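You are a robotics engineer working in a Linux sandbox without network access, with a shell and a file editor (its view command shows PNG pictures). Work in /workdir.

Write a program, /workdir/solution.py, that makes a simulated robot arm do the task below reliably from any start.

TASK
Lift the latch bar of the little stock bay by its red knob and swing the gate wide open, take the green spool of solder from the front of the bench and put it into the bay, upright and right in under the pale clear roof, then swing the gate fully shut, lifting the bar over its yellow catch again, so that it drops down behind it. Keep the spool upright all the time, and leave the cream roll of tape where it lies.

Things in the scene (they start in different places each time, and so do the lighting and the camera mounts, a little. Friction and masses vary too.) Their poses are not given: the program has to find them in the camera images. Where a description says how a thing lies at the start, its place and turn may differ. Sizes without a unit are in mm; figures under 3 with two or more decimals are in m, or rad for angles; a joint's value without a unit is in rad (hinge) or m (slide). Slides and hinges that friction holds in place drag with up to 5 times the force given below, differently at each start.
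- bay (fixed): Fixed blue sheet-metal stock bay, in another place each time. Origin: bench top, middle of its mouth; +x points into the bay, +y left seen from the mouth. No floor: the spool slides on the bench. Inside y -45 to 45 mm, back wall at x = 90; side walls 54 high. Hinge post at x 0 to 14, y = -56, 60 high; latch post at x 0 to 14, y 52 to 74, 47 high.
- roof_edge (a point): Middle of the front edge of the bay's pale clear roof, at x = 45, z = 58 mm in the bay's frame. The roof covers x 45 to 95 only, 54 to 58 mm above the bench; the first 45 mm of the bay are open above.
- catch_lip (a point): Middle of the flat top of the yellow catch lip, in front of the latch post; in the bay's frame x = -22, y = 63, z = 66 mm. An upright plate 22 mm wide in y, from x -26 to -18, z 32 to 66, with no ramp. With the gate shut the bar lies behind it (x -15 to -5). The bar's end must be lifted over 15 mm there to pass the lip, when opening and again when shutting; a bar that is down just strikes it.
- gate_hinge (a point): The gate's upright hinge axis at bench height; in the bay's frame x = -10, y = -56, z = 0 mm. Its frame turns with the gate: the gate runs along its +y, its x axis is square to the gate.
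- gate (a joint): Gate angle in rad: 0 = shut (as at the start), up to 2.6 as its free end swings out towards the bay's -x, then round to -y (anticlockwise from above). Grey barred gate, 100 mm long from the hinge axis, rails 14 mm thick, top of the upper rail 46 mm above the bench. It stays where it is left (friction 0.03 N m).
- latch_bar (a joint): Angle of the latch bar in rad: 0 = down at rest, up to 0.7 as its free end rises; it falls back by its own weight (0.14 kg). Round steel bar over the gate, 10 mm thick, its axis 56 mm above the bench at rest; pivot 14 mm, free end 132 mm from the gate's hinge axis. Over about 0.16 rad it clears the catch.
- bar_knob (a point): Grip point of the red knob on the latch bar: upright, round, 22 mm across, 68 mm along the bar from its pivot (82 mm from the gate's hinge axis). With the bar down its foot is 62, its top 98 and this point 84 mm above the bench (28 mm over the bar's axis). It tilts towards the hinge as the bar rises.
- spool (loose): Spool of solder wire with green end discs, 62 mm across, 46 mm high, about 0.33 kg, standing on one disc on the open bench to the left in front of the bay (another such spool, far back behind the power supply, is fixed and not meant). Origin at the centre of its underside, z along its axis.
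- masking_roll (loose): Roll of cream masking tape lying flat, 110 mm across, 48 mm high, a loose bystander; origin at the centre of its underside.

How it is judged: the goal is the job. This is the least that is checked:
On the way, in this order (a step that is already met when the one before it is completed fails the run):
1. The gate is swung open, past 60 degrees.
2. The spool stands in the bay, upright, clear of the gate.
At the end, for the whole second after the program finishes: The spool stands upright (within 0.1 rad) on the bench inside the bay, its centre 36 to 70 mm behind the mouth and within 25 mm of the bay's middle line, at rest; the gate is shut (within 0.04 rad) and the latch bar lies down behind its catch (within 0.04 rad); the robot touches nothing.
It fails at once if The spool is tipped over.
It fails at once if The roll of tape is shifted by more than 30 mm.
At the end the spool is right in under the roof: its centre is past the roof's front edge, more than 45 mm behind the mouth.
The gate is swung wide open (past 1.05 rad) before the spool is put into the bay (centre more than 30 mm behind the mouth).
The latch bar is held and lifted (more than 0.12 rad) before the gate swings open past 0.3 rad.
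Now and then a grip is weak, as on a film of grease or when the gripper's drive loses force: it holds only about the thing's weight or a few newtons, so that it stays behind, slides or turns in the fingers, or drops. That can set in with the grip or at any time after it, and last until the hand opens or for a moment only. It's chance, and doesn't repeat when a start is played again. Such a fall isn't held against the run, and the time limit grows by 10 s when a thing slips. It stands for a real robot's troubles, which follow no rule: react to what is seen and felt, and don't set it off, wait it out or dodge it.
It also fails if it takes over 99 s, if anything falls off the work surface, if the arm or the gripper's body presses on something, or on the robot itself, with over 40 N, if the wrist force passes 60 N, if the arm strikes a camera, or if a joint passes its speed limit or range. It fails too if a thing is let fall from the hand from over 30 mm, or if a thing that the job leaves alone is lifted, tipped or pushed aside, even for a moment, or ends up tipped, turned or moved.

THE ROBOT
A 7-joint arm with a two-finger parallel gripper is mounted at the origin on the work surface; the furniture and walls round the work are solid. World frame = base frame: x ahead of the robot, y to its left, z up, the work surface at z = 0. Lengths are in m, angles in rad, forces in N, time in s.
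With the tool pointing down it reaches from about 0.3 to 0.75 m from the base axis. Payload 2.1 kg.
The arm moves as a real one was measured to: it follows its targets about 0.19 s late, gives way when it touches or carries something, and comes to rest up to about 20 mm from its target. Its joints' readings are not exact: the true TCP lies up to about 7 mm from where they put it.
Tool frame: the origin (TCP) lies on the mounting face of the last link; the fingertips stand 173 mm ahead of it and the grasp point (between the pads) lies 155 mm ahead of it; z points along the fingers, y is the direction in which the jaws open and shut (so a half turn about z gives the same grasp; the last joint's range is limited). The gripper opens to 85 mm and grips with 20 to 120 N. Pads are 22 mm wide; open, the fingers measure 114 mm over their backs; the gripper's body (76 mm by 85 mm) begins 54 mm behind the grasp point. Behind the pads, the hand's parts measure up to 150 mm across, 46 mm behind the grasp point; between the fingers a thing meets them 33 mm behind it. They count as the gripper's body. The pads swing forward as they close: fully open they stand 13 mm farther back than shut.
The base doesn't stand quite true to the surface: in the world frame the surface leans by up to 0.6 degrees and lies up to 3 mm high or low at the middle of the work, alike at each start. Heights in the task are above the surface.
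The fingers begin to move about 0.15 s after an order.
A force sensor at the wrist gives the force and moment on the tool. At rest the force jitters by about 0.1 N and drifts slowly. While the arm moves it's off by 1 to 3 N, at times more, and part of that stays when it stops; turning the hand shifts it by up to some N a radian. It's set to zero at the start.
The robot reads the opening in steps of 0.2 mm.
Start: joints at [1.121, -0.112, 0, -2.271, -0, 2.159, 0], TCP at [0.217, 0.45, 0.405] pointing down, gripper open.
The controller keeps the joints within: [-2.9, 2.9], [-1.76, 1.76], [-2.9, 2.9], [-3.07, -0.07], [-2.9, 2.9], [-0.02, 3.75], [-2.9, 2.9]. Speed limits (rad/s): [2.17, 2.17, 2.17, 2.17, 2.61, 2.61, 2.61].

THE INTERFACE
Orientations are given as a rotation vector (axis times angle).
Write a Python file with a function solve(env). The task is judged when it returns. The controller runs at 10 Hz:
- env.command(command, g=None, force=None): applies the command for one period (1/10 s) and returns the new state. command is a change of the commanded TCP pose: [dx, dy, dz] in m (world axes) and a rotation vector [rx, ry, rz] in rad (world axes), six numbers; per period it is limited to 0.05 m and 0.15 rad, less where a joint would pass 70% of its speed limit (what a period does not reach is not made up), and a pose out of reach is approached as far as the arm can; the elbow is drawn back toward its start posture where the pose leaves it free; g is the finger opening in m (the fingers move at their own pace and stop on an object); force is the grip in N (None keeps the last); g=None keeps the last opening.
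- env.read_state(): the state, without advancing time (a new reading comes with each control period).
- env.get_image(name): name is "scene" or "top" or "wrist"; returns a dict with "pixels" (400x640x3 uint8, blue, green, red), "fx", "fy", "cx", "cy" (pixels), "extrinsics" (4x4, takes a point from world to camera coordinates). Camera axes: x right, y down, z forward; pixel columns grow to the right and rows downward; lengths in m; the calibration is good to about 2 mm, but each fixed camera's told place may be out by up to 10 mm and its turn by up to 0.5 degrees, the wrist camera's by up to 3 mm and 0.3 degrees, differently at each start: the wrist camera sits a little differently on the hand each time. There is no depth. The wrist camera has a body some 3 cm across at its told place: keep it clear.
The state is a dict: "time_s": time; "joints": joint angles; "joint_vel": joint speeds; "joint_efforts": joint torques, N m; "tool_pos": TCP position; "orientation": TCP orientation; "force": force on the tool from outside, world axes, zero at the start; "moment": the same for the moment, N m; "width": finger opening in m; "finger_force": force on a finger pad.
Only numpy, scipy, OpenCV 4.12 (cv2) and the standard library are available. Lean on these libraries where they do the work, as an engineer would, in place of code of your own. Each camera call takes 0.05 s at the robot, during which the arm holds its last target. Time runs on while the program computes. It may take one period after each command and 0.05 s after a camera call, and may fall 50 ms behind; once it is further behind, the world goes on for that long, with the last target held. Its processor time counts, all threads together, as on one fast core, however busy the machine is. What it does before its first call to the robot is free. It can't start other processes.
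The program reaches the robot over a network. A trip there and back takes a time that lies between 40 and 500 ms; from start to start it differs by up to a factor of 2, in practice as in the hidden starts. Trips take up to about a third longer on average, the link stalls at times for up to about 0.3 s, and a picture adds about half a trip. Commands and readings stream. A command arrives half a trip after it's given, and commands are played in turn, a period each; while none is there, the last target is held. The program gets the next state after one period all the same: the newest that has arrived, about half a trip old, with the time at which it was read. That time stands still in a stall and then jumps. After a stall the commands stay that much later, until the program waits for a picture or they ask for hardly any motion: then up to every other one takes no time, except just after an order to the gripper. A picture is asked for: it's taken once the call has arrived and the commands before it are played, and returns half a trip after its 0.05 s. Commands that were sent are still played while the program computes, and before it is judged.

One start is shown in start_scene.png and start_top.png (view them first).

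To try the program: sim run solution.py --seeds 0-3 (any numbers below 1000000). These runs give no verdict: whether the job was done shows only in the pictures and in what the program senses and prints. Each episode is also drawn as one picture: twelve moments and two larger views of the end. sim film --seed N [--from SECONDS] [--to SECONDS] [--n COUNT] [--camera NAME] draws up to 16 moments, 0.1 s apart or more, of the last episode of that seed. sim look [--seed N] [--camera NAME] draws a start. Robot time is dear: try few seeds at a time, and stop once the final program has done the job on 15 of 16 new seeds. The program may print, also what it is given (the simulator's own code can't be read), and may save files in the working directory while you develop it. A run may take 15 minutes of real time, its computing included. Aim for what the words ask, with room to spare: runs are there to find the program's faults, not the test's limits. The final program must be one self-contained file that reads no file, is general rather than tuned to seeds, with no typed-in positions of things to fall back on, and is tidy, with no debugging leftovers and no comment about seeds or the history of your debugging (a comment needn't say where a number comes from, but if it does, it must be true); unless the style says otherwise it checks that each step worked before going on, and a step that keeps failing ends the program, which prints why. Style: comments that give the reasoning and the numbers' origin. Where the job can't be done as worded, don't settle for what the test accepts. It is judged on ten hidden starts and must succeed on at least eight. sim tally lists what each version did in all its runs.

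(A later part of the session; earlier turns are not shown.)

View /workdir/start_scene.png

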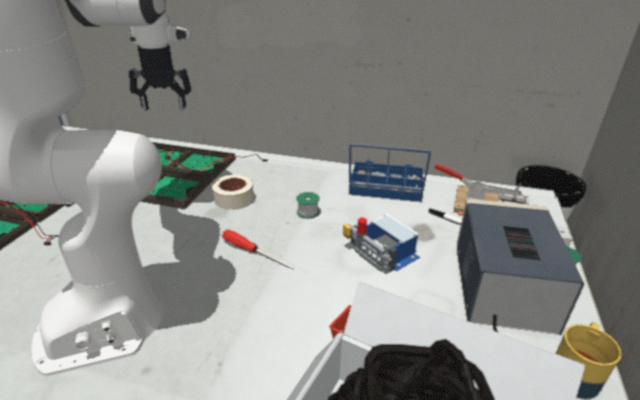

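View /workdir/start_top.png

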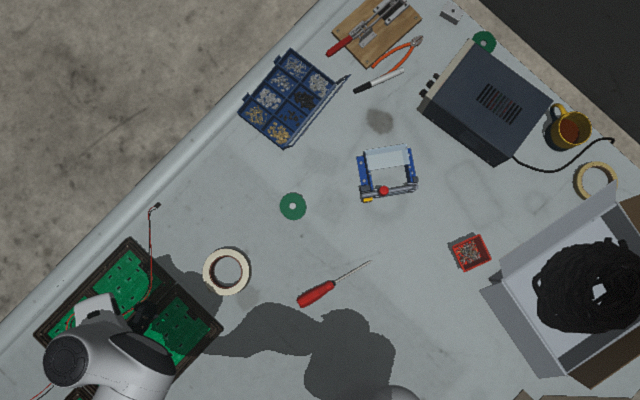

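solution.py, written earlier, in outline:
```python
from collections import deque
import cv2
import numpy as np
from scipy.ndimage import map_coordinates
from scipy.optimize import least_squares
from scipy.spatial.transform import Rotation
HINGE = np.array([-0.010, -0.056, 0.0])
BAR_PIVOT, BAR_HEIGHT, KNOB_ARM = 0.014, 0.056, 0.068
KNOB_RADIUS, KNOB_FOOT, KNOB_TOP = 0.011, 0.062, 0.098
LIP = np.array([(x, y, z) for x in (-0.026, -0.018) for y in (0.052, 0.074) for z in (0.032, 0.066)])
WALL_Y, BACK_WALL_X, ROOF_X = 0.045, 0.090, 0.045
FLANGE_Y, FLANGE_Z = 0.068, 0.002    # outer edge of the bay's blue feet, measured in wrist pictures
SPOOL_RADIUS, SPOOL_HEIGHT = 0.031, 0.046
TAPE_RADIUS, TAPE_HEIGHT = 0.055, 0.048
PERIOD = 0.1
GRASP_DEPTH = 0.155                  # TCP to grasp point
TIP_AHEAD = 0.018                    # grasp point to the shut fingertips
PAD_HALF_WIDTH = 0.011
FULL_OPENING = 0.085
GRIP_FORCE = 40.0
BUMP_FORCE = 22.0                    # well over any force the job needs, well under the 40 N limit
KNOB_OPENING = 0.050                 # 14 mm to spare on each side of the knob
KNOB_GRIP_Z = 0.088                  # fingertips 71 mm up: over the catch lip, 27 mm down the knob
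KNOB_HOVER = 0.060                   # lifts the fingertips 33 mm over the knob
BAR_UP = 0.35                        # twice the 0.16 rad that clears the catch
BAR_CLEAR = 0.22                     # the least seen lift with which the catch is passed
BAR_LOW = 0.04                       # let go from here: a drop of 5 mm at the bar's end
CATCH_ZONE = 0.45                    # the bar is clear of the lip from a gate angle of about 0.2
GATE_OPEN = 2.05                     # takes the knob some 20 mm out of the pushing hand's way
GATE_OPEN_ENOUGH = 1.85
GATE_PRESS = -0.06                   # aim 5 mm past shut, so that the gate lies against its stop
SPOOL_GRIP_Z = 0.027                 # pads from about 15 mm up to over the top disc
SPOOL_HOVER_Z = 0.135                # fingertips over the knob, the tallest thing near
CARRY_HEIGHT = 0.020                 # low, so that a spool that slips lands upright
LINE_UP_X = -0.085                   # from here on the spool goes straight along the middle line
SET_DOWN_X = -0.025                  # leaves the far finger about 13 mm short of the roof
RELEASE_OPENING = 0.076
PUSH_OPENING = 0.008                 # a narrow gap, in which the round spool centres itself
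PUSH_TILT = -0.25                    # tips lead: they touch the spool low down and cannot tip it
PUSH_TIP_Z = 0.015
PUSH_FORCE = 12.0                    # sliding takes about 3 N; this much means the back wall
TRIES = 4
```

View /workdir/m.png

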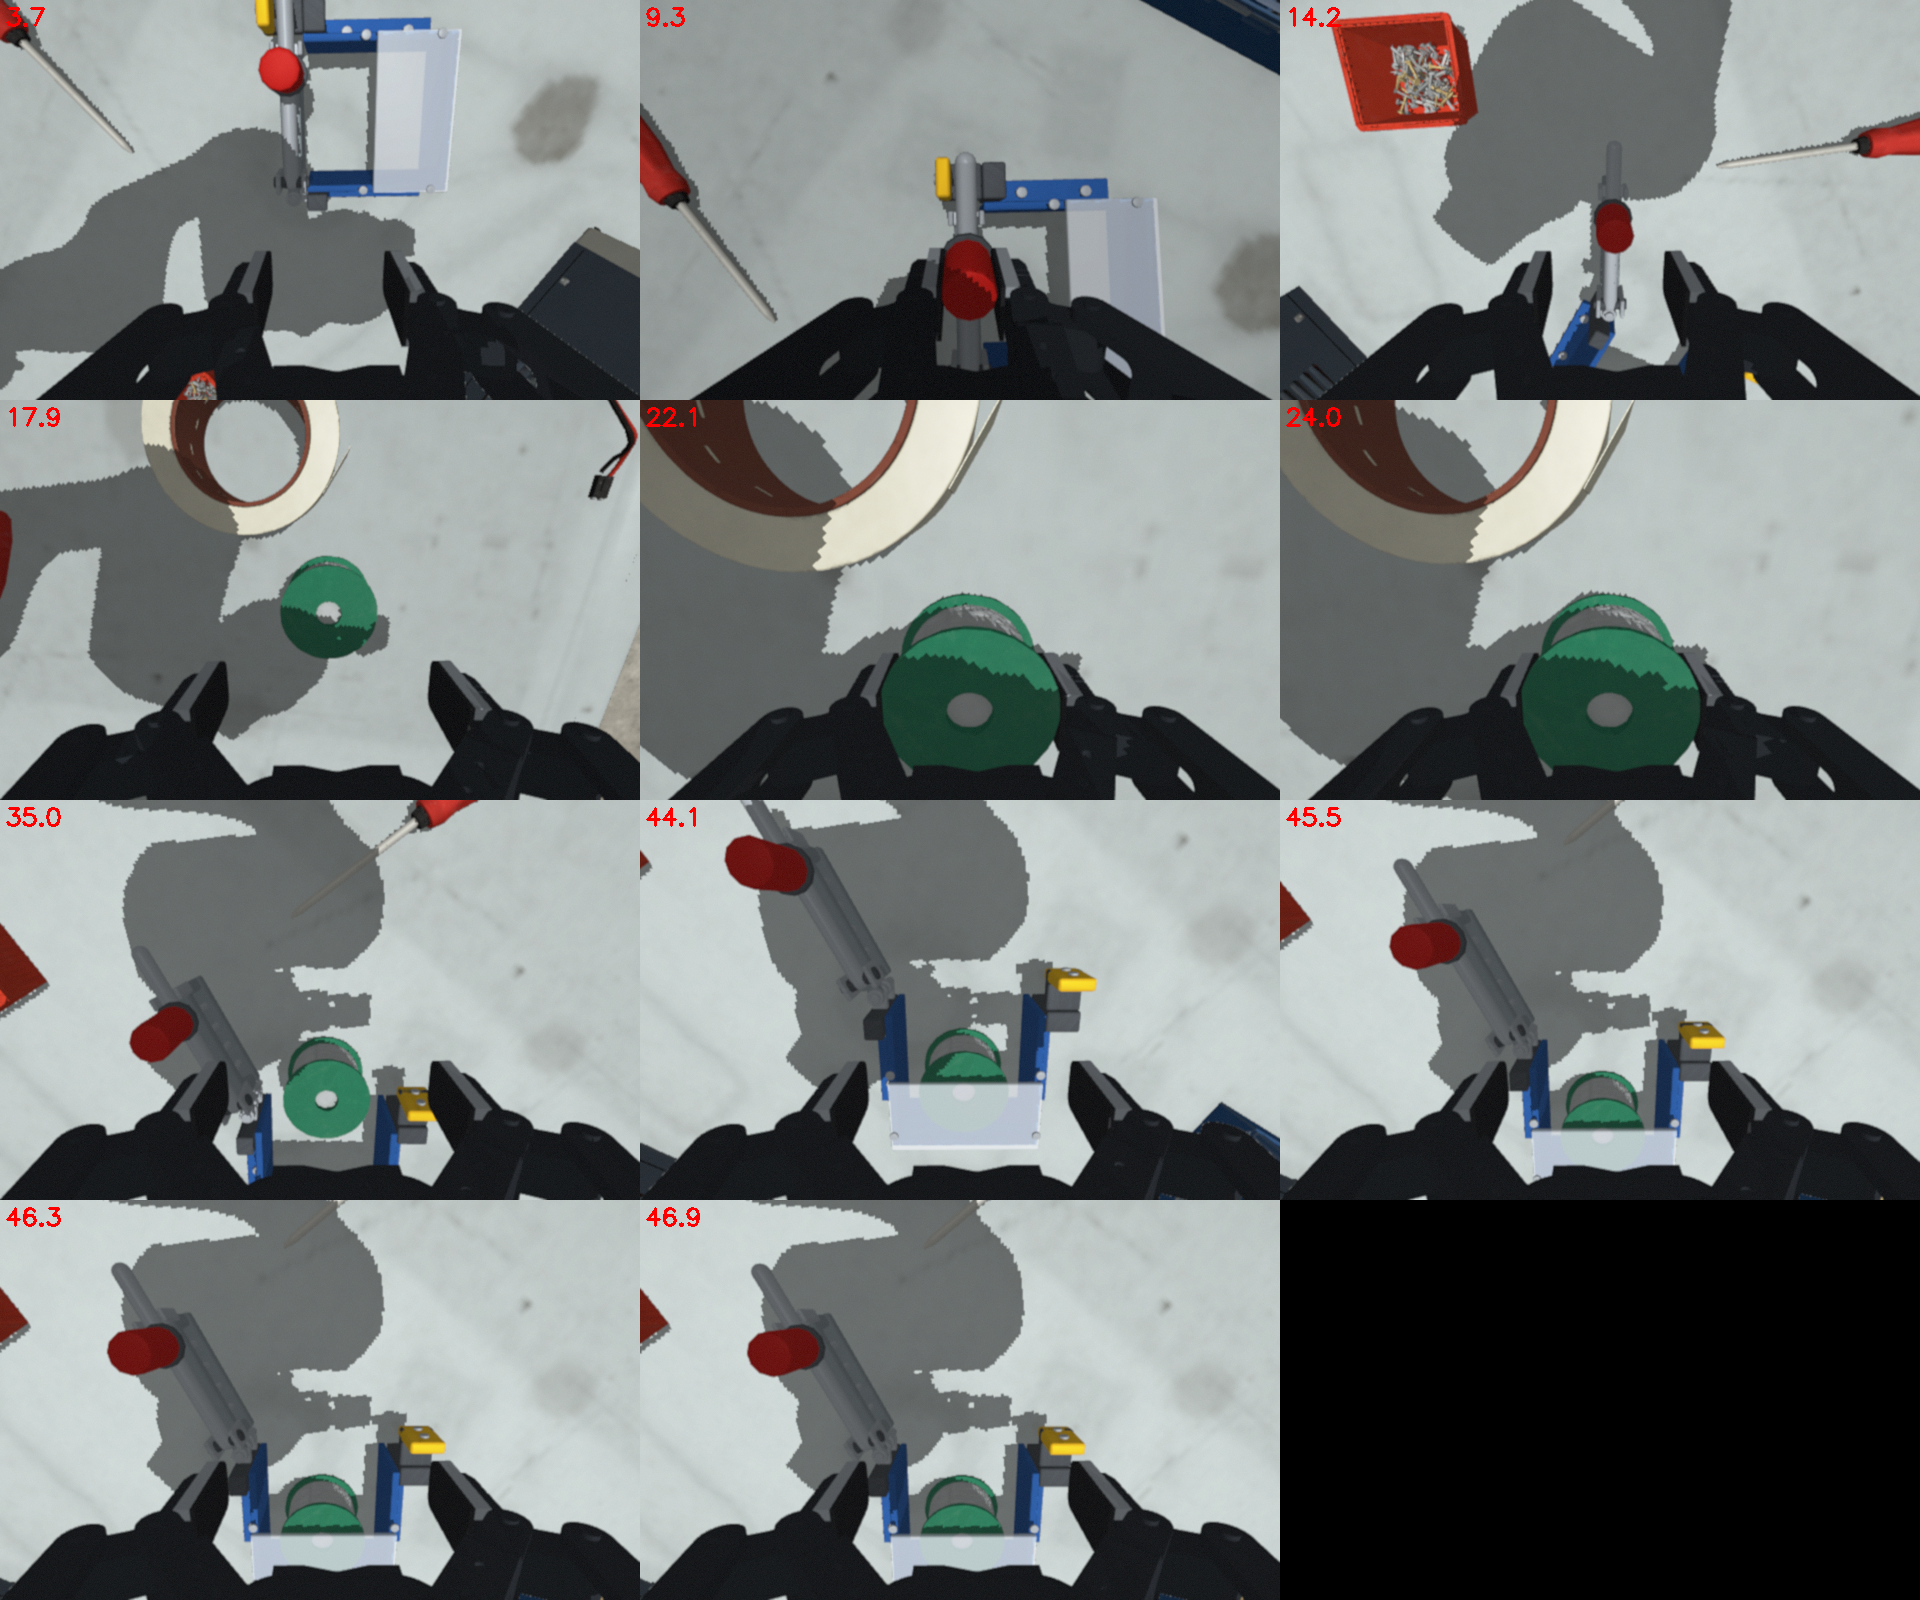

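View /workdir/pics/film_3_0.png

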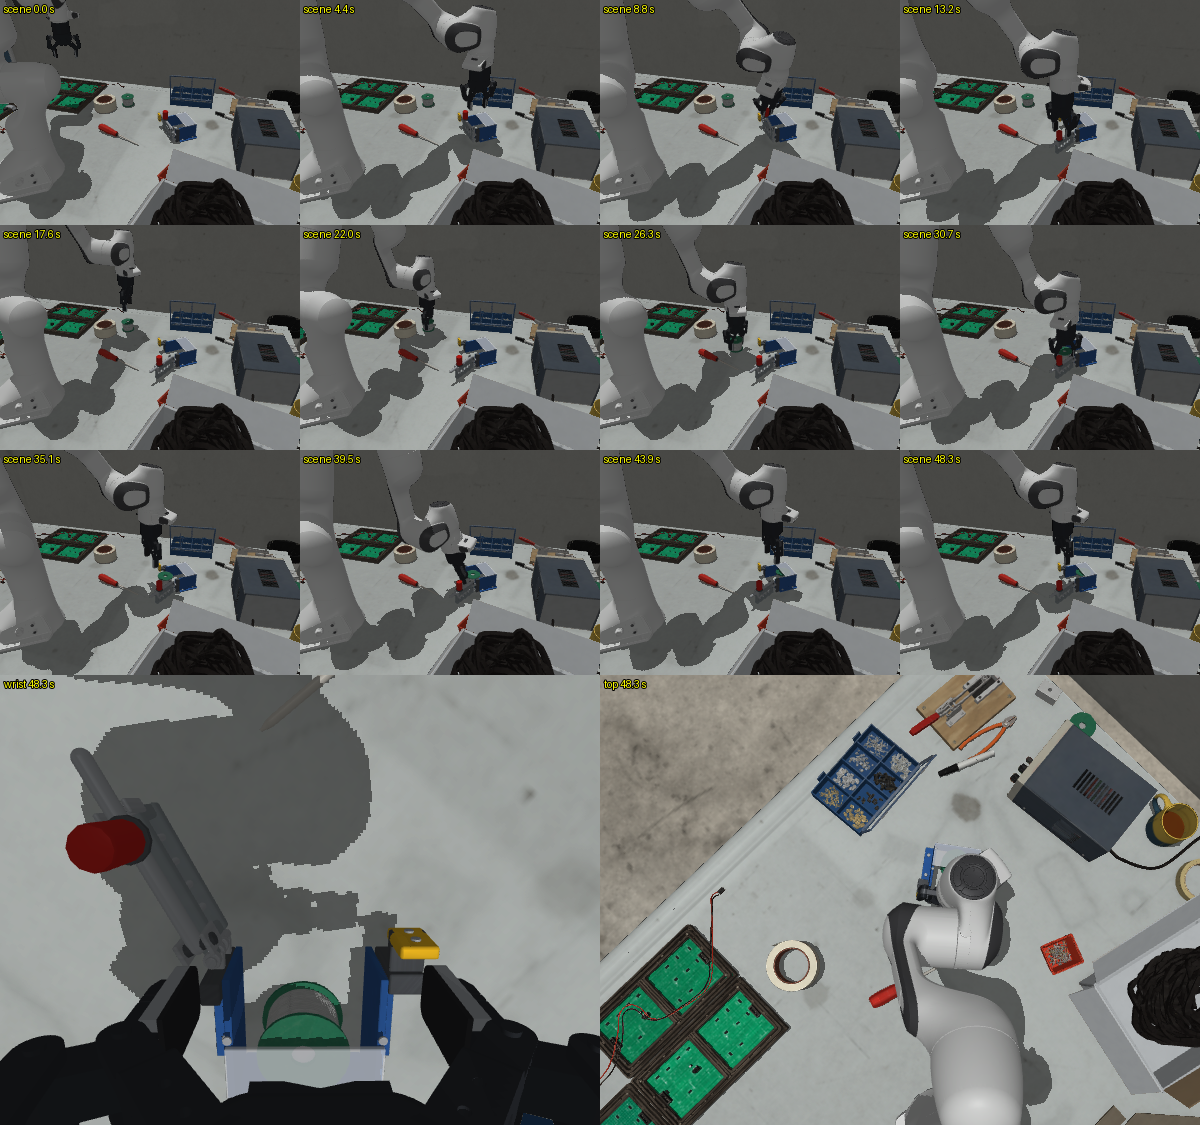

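```bash
cd /workdir; cat > fr.py <<'E'
import pickle,sys,numpy as np
from solution import *
np.set_printoptions(precision=4,suppress=True,linewidth=220)
DH=[(0,.333,0),(0,0,-1),(0,.316,1),(.0825,0,1),(-.0825,.384,-1),(0,0,1),(.088,0,1)]
def jac(q):
    Rm=np.eye(3);p=np.zeros(3);ax=[];o=[]
    for (a,d,al),x in zip(DH,q):
        p=p+Rm[:,0]*a;Rm=Rm@Rotation.from_euler('x',al*np.pi/2).as_matrix();p=p+Rm[:,2]*d
        ax.append(Rm[:,2]);o.append(p);Rm=Rm@Rotation.from_euler('z',x).as_matrix()
    t=p+Rm[:,2]*(.107+.155);ax=np.array(ax)
    return t,np.vstack([np.cross(ax,t-np.array(o)).T,ax.T])
log=pickle.load(open(sys.argv[1],'rb'))
S=log['st'];E=[];V=[];T=[];F=[]
for k in range(8,len(S)):
    st=S[k][0];t,J=jac(st['joints']);r=Rotation.from_rotvec(st['orientation'])
    p=st['tool_pos']+r.apply([0,0,.155])
    if k==8:print(t-p)
    c=S[k-2];e=np.r_[c[1][:3]+c[2][:3]-p,(Rotation.from_rotvec(c[2][3:])*hand_rotation(*c[1][3:])*r.inv()).as_rotvec()]
    E.append(np.linalg.pinv(J)@e);V.append(st['joint_vel']);T.append(st['time_s']);F.append(J[:3].T@st['force'])
E,V,F=map(np.array,(E,V,F));pickle.dump((E,V,F,T),open('d/fr.pkl','wb'))
img=np.full((900,1800,3),255,np.uint8)
for j in range(7):
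    m=(np.abs(V[:,j])>.015)
    A=np.c_[np.sign(V[m,j]),V[m,j],np.ones(m.sum()),-F[m,j]]
    x=least_squares(lambda x:(A@x-E[m,j])/.002,np.zeros(4),loss='soft_l1').x;print(j+1,m.sum(),x,np.median(abs(A@x-E[m,j])))
    ox,oy=225+450*(j%4),225+450*(j//4);cv2.line(img,(ox-220,oy),(ox+220,oy),(0,0,0));cv2.line(img,(ox,oy-220),(ox,oy+220),(0,0,0))
    for v,e in zip(V[:,j],E[:,j]):
        if abs(v)<.22 and abs(e)<.055: cv2.circle(img,(int(ox+v*1000),int(oy-e*4000)),2,(255,0,0),-1)
cv2.imwrite('m2.png',img)
E
python3 fr.py d/run_48029.pkl
cat > ov.py <<'E'
import pickle,sys,numpy as np
from solution import *
log=pickle.load(open(sys.argv[1],'rb'));b=Bay(log['bay']);I=log['img']
sh=camera_shift(View(I[1][1]),I[1][2]);out=[]
def draw(v,models,blobs,c):
    P=cv2.resize(v.pixels.astype(np.uint8),None,fx=4,fy=4,interpolation=cv2.INTER_CUBIC)
    for m in models:
        for p in v.project(m): cv2.circle(P,tuple(((p+.5)*4).astype(int)),2,(255,255,0),-1)
    for bl in blobs: cv2.polylines(P,[((bl+.5)*4).astype(np.int32)],True,(255,255,255),1)
    x,y=(np.clip(c,[75,75],[565,325])*4).astype(int);out.append(P[y-300:y+300,x-300:x+300])
v=View(I[1][1],sh);draw(v,[b.on_knob(KNOB,0,0),b.to_world(LIP),b.to_world([(x,y,z) for x in np.linspace(0,.09,10) for y,z in((.045,0),(-.045,0),(.068,.002),(-.068,.002))])],v.blobs('red',40)+v.blobs('yellow',30),(330,75))
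draw(v,[b.to_world([(x,y,z) for x in np.linspace(0,.09,10) for y,z in((.045,0),(-.045,0),(.068,.002),(-.068,.002))]),b.to_world([(.045,y,.054) for y in np.linspace(-.05,.05,9)])],[],(370,150))
v=View(I[2][1],sh);draw(v,[b.on_knob(KNOB,0,measure_held_bar(v,b))],v.blobs('red',40),(330,270))
v=View(I[3][1],sh);g=measure_gate(v,b);print(g);draw(v,[b.on_knob(KNOB,g[0],0)+g[2][:3]],v.blobs('red',40),(330,230))
for k in (8,10):
    v=View(I[k][1],sh);s,e=measure_spool(v,b.to_world([.057,0,0]),b.origin[2],False);print(b.to_bay(s),e);draw(v,[SPOOL+s],v.blobs('green',40),(320,280))
cv2.imwrite('m.png',np.vstack([np.hstack(out[:3]),np.hstack(out[3:])]))
E
python3 ov.py d/run_48029.pkl
```

View /workdir/m.png

View /workdir/m2.png

```text
[ 0. -0. -0.]
1 252 [ 0.0045  0.0444 -0.009   0.0054] 0.0045911653346190195
2 238 [ 0.0209  0.1355 -0.0124  0.0048] 0.007823367594501024
3 250 [ 0.0039  0.0411  0.0047 -0.0017] 0.005313524495546435
4 237 [ 0.0206  0.1249 -0.001   0.0034] 0.009069536613900878
5 182 [ 0.0168  0.046  -0.0027  0.0484] 0.009949680998444904
6 218 [ 0.027   0.0688 -0.0103 -0.0003] 0.005444929584695876
7 222 [ 0.0236  0.066  -0.0044  0.    ] 0.01195916704056245
(np.float64(2.0215426175051525), 0.0, array([-0.00352672, -0.0011811 ,  0.        ,  0.        ,  0.        ]))
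[1.47380878e-02 1.03448289e-03 5.27151469e-07] 11.522248475863215
[1.49192464e-02 1.27496769e-03 5.00386387e-07] 10.863309804610651
```

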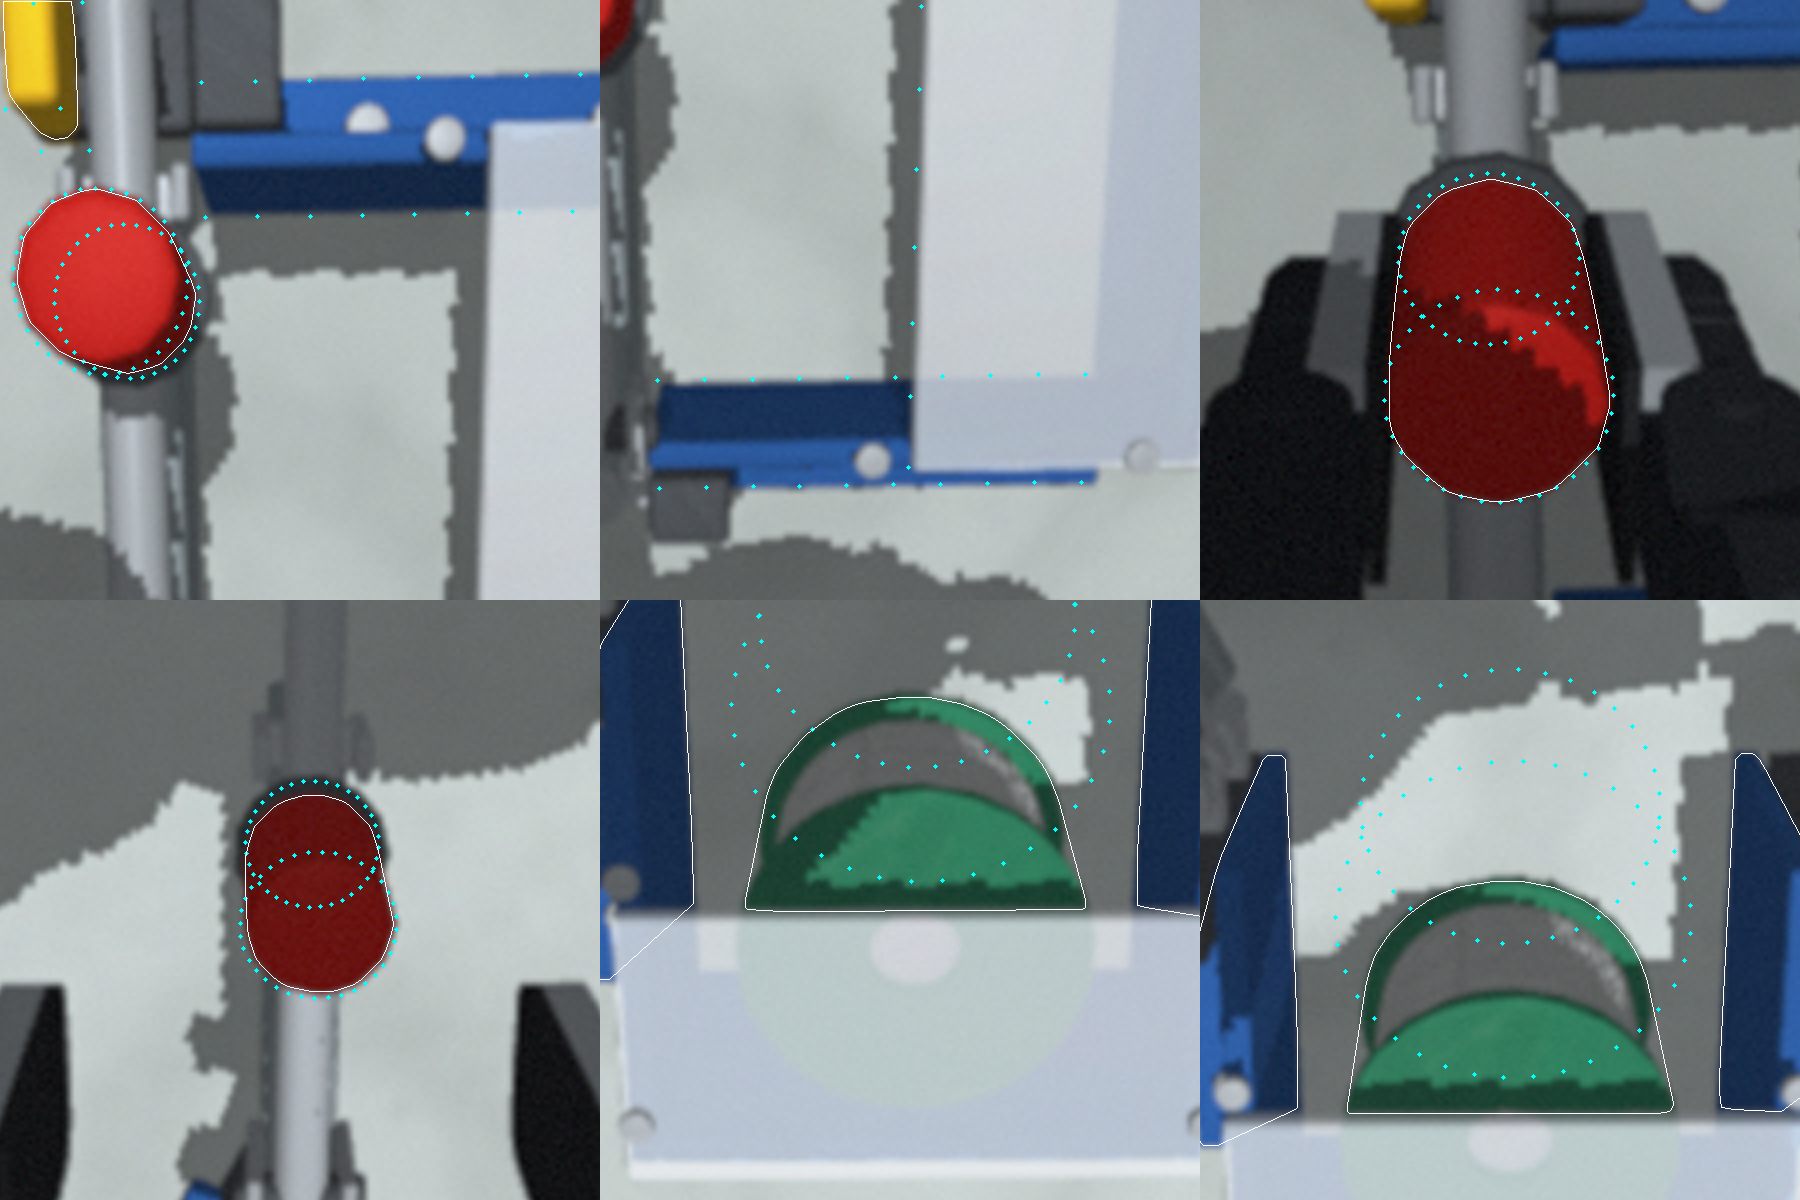

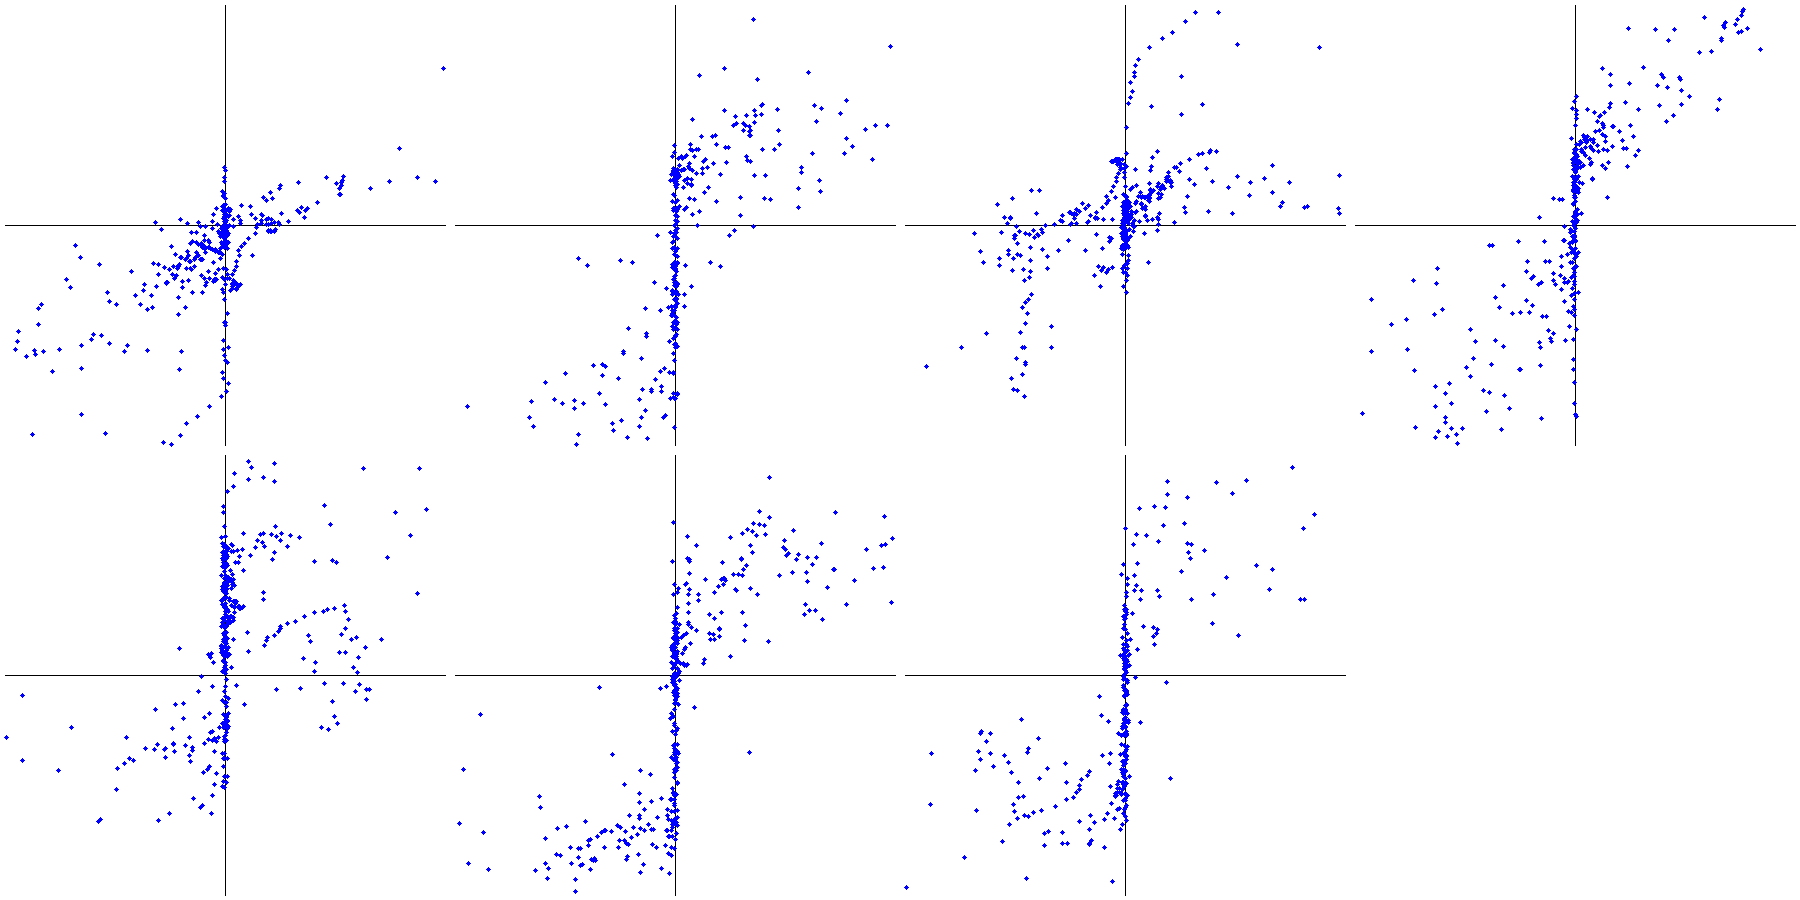

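```bash
cd /workdir; cat > fit2.py <<'E'
import pickle,sys,numpy as np
from solution import *
np.set_printoptions(precision=4,suppress=True,linewidth=220)
src=open('fr.py').read();exec(src[src.index('DH='):src.index('log=')])
log=pickle.load(open(sys.argv[1],'rb'));S=log['st']
T=np.array([s[0]['time_s'] for s in S]);Q=np.array([s[0]['joints'] for s in S])
def fkR(q):
    Rm=np.eye(3)
    for (a,d,al),x in zip(DH,q): Rm=Rm@Rotation.from_euler('XZ',[al*np.pi/2,x]).as_matrix()
    return Rm
off=fkR(Q[0]).T@Rotation.from_rotvec(S[0][0]['orientation']).as_matrix()
QC=[];TAU=[]
for k,c in enumerate(S):
    q=Q[min(k+3,len(S)-1)].copy()
    for _ in range(3):
        t,J=jac(q);e=np.r_[c[1][:3]+c[2][:3]-t,(Rotation.from_rotvec(c[2][3:])*hand_rotation(*c[1][3:])*Rotation.from_matrix(fkR(q)@off).inv()).as_rotvec()]
        q+=np.linalg.pinv(J)@e
    QC.append(q);TAU.append(jac(Q[k])[1][:3].T@(c[0]['force']))
QC=np.array(QC);TAU=np.array(TAU)
load=np.array([jac(Q[k])[1][2]*-3.7*(c[0]['finger_force']>20 and c[0]['width']>.05) for k,c in enumerate(S)])
use=T>13
tt=np.arange(T[0],T[-1],.02)
def simj(p,j):
    D,o,tau,d,c=p;u=QC[np.clip(np.searchsorted(T,tt-d)-1,0,None),j]
    u=np.interp(tt-d,T,QC[:,j])+o+c*np.interp(tt,T,load[:,j]);q=Q[0,j];out=[]
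    for x in u:
        e=x-q;q+=np.sign(e)*max(abs(e)-D,0)*min(1,.02/tau);out.append(q)
    return (np.interp(T,tt,out)-Q[:,j])[use]
for j in range(7):
    r=least_squares(lambda p:simj(p,j)/.002,[.015,0,.12,.2,.003],loss='soft_l1',x_scale=[.01,.01,.1,.1,.003],diff_step=1e-3,bounds=([0,-.03,.03,0,0],[.05,.03,.5,.5,.02]))
    print(j+1,r.x,np.median(abs(r.fun))*.002)
E
python3 fit2.py d/run_48029.pkl
```

```text
1 [0.0028 0.0055 0.2182 0.155  0.003 ] 0.005253072373217583
2 [0.0226 0.0101 0.0807 0.2991 0.0066] 0.005086269290030629
3 [ 0.0004 -0.0045  0.2794  0.1032  0.019 ] 0.005400932569557994
4 [ 0.0152 -0.0013  0.2519  0.1844  0.    ] 0.0067502658978519925
5 [ 0.0214 -0.0009  0.0478  0.1832  0.    ] 0.0070024932936930545
6 [0.0246 0.0108 0.0523 0.27   0.0002] 0.005251226363578665
7 [0.0251 0.0053 0.1133 0.16   0.003 ] 0.00735355935397608
```

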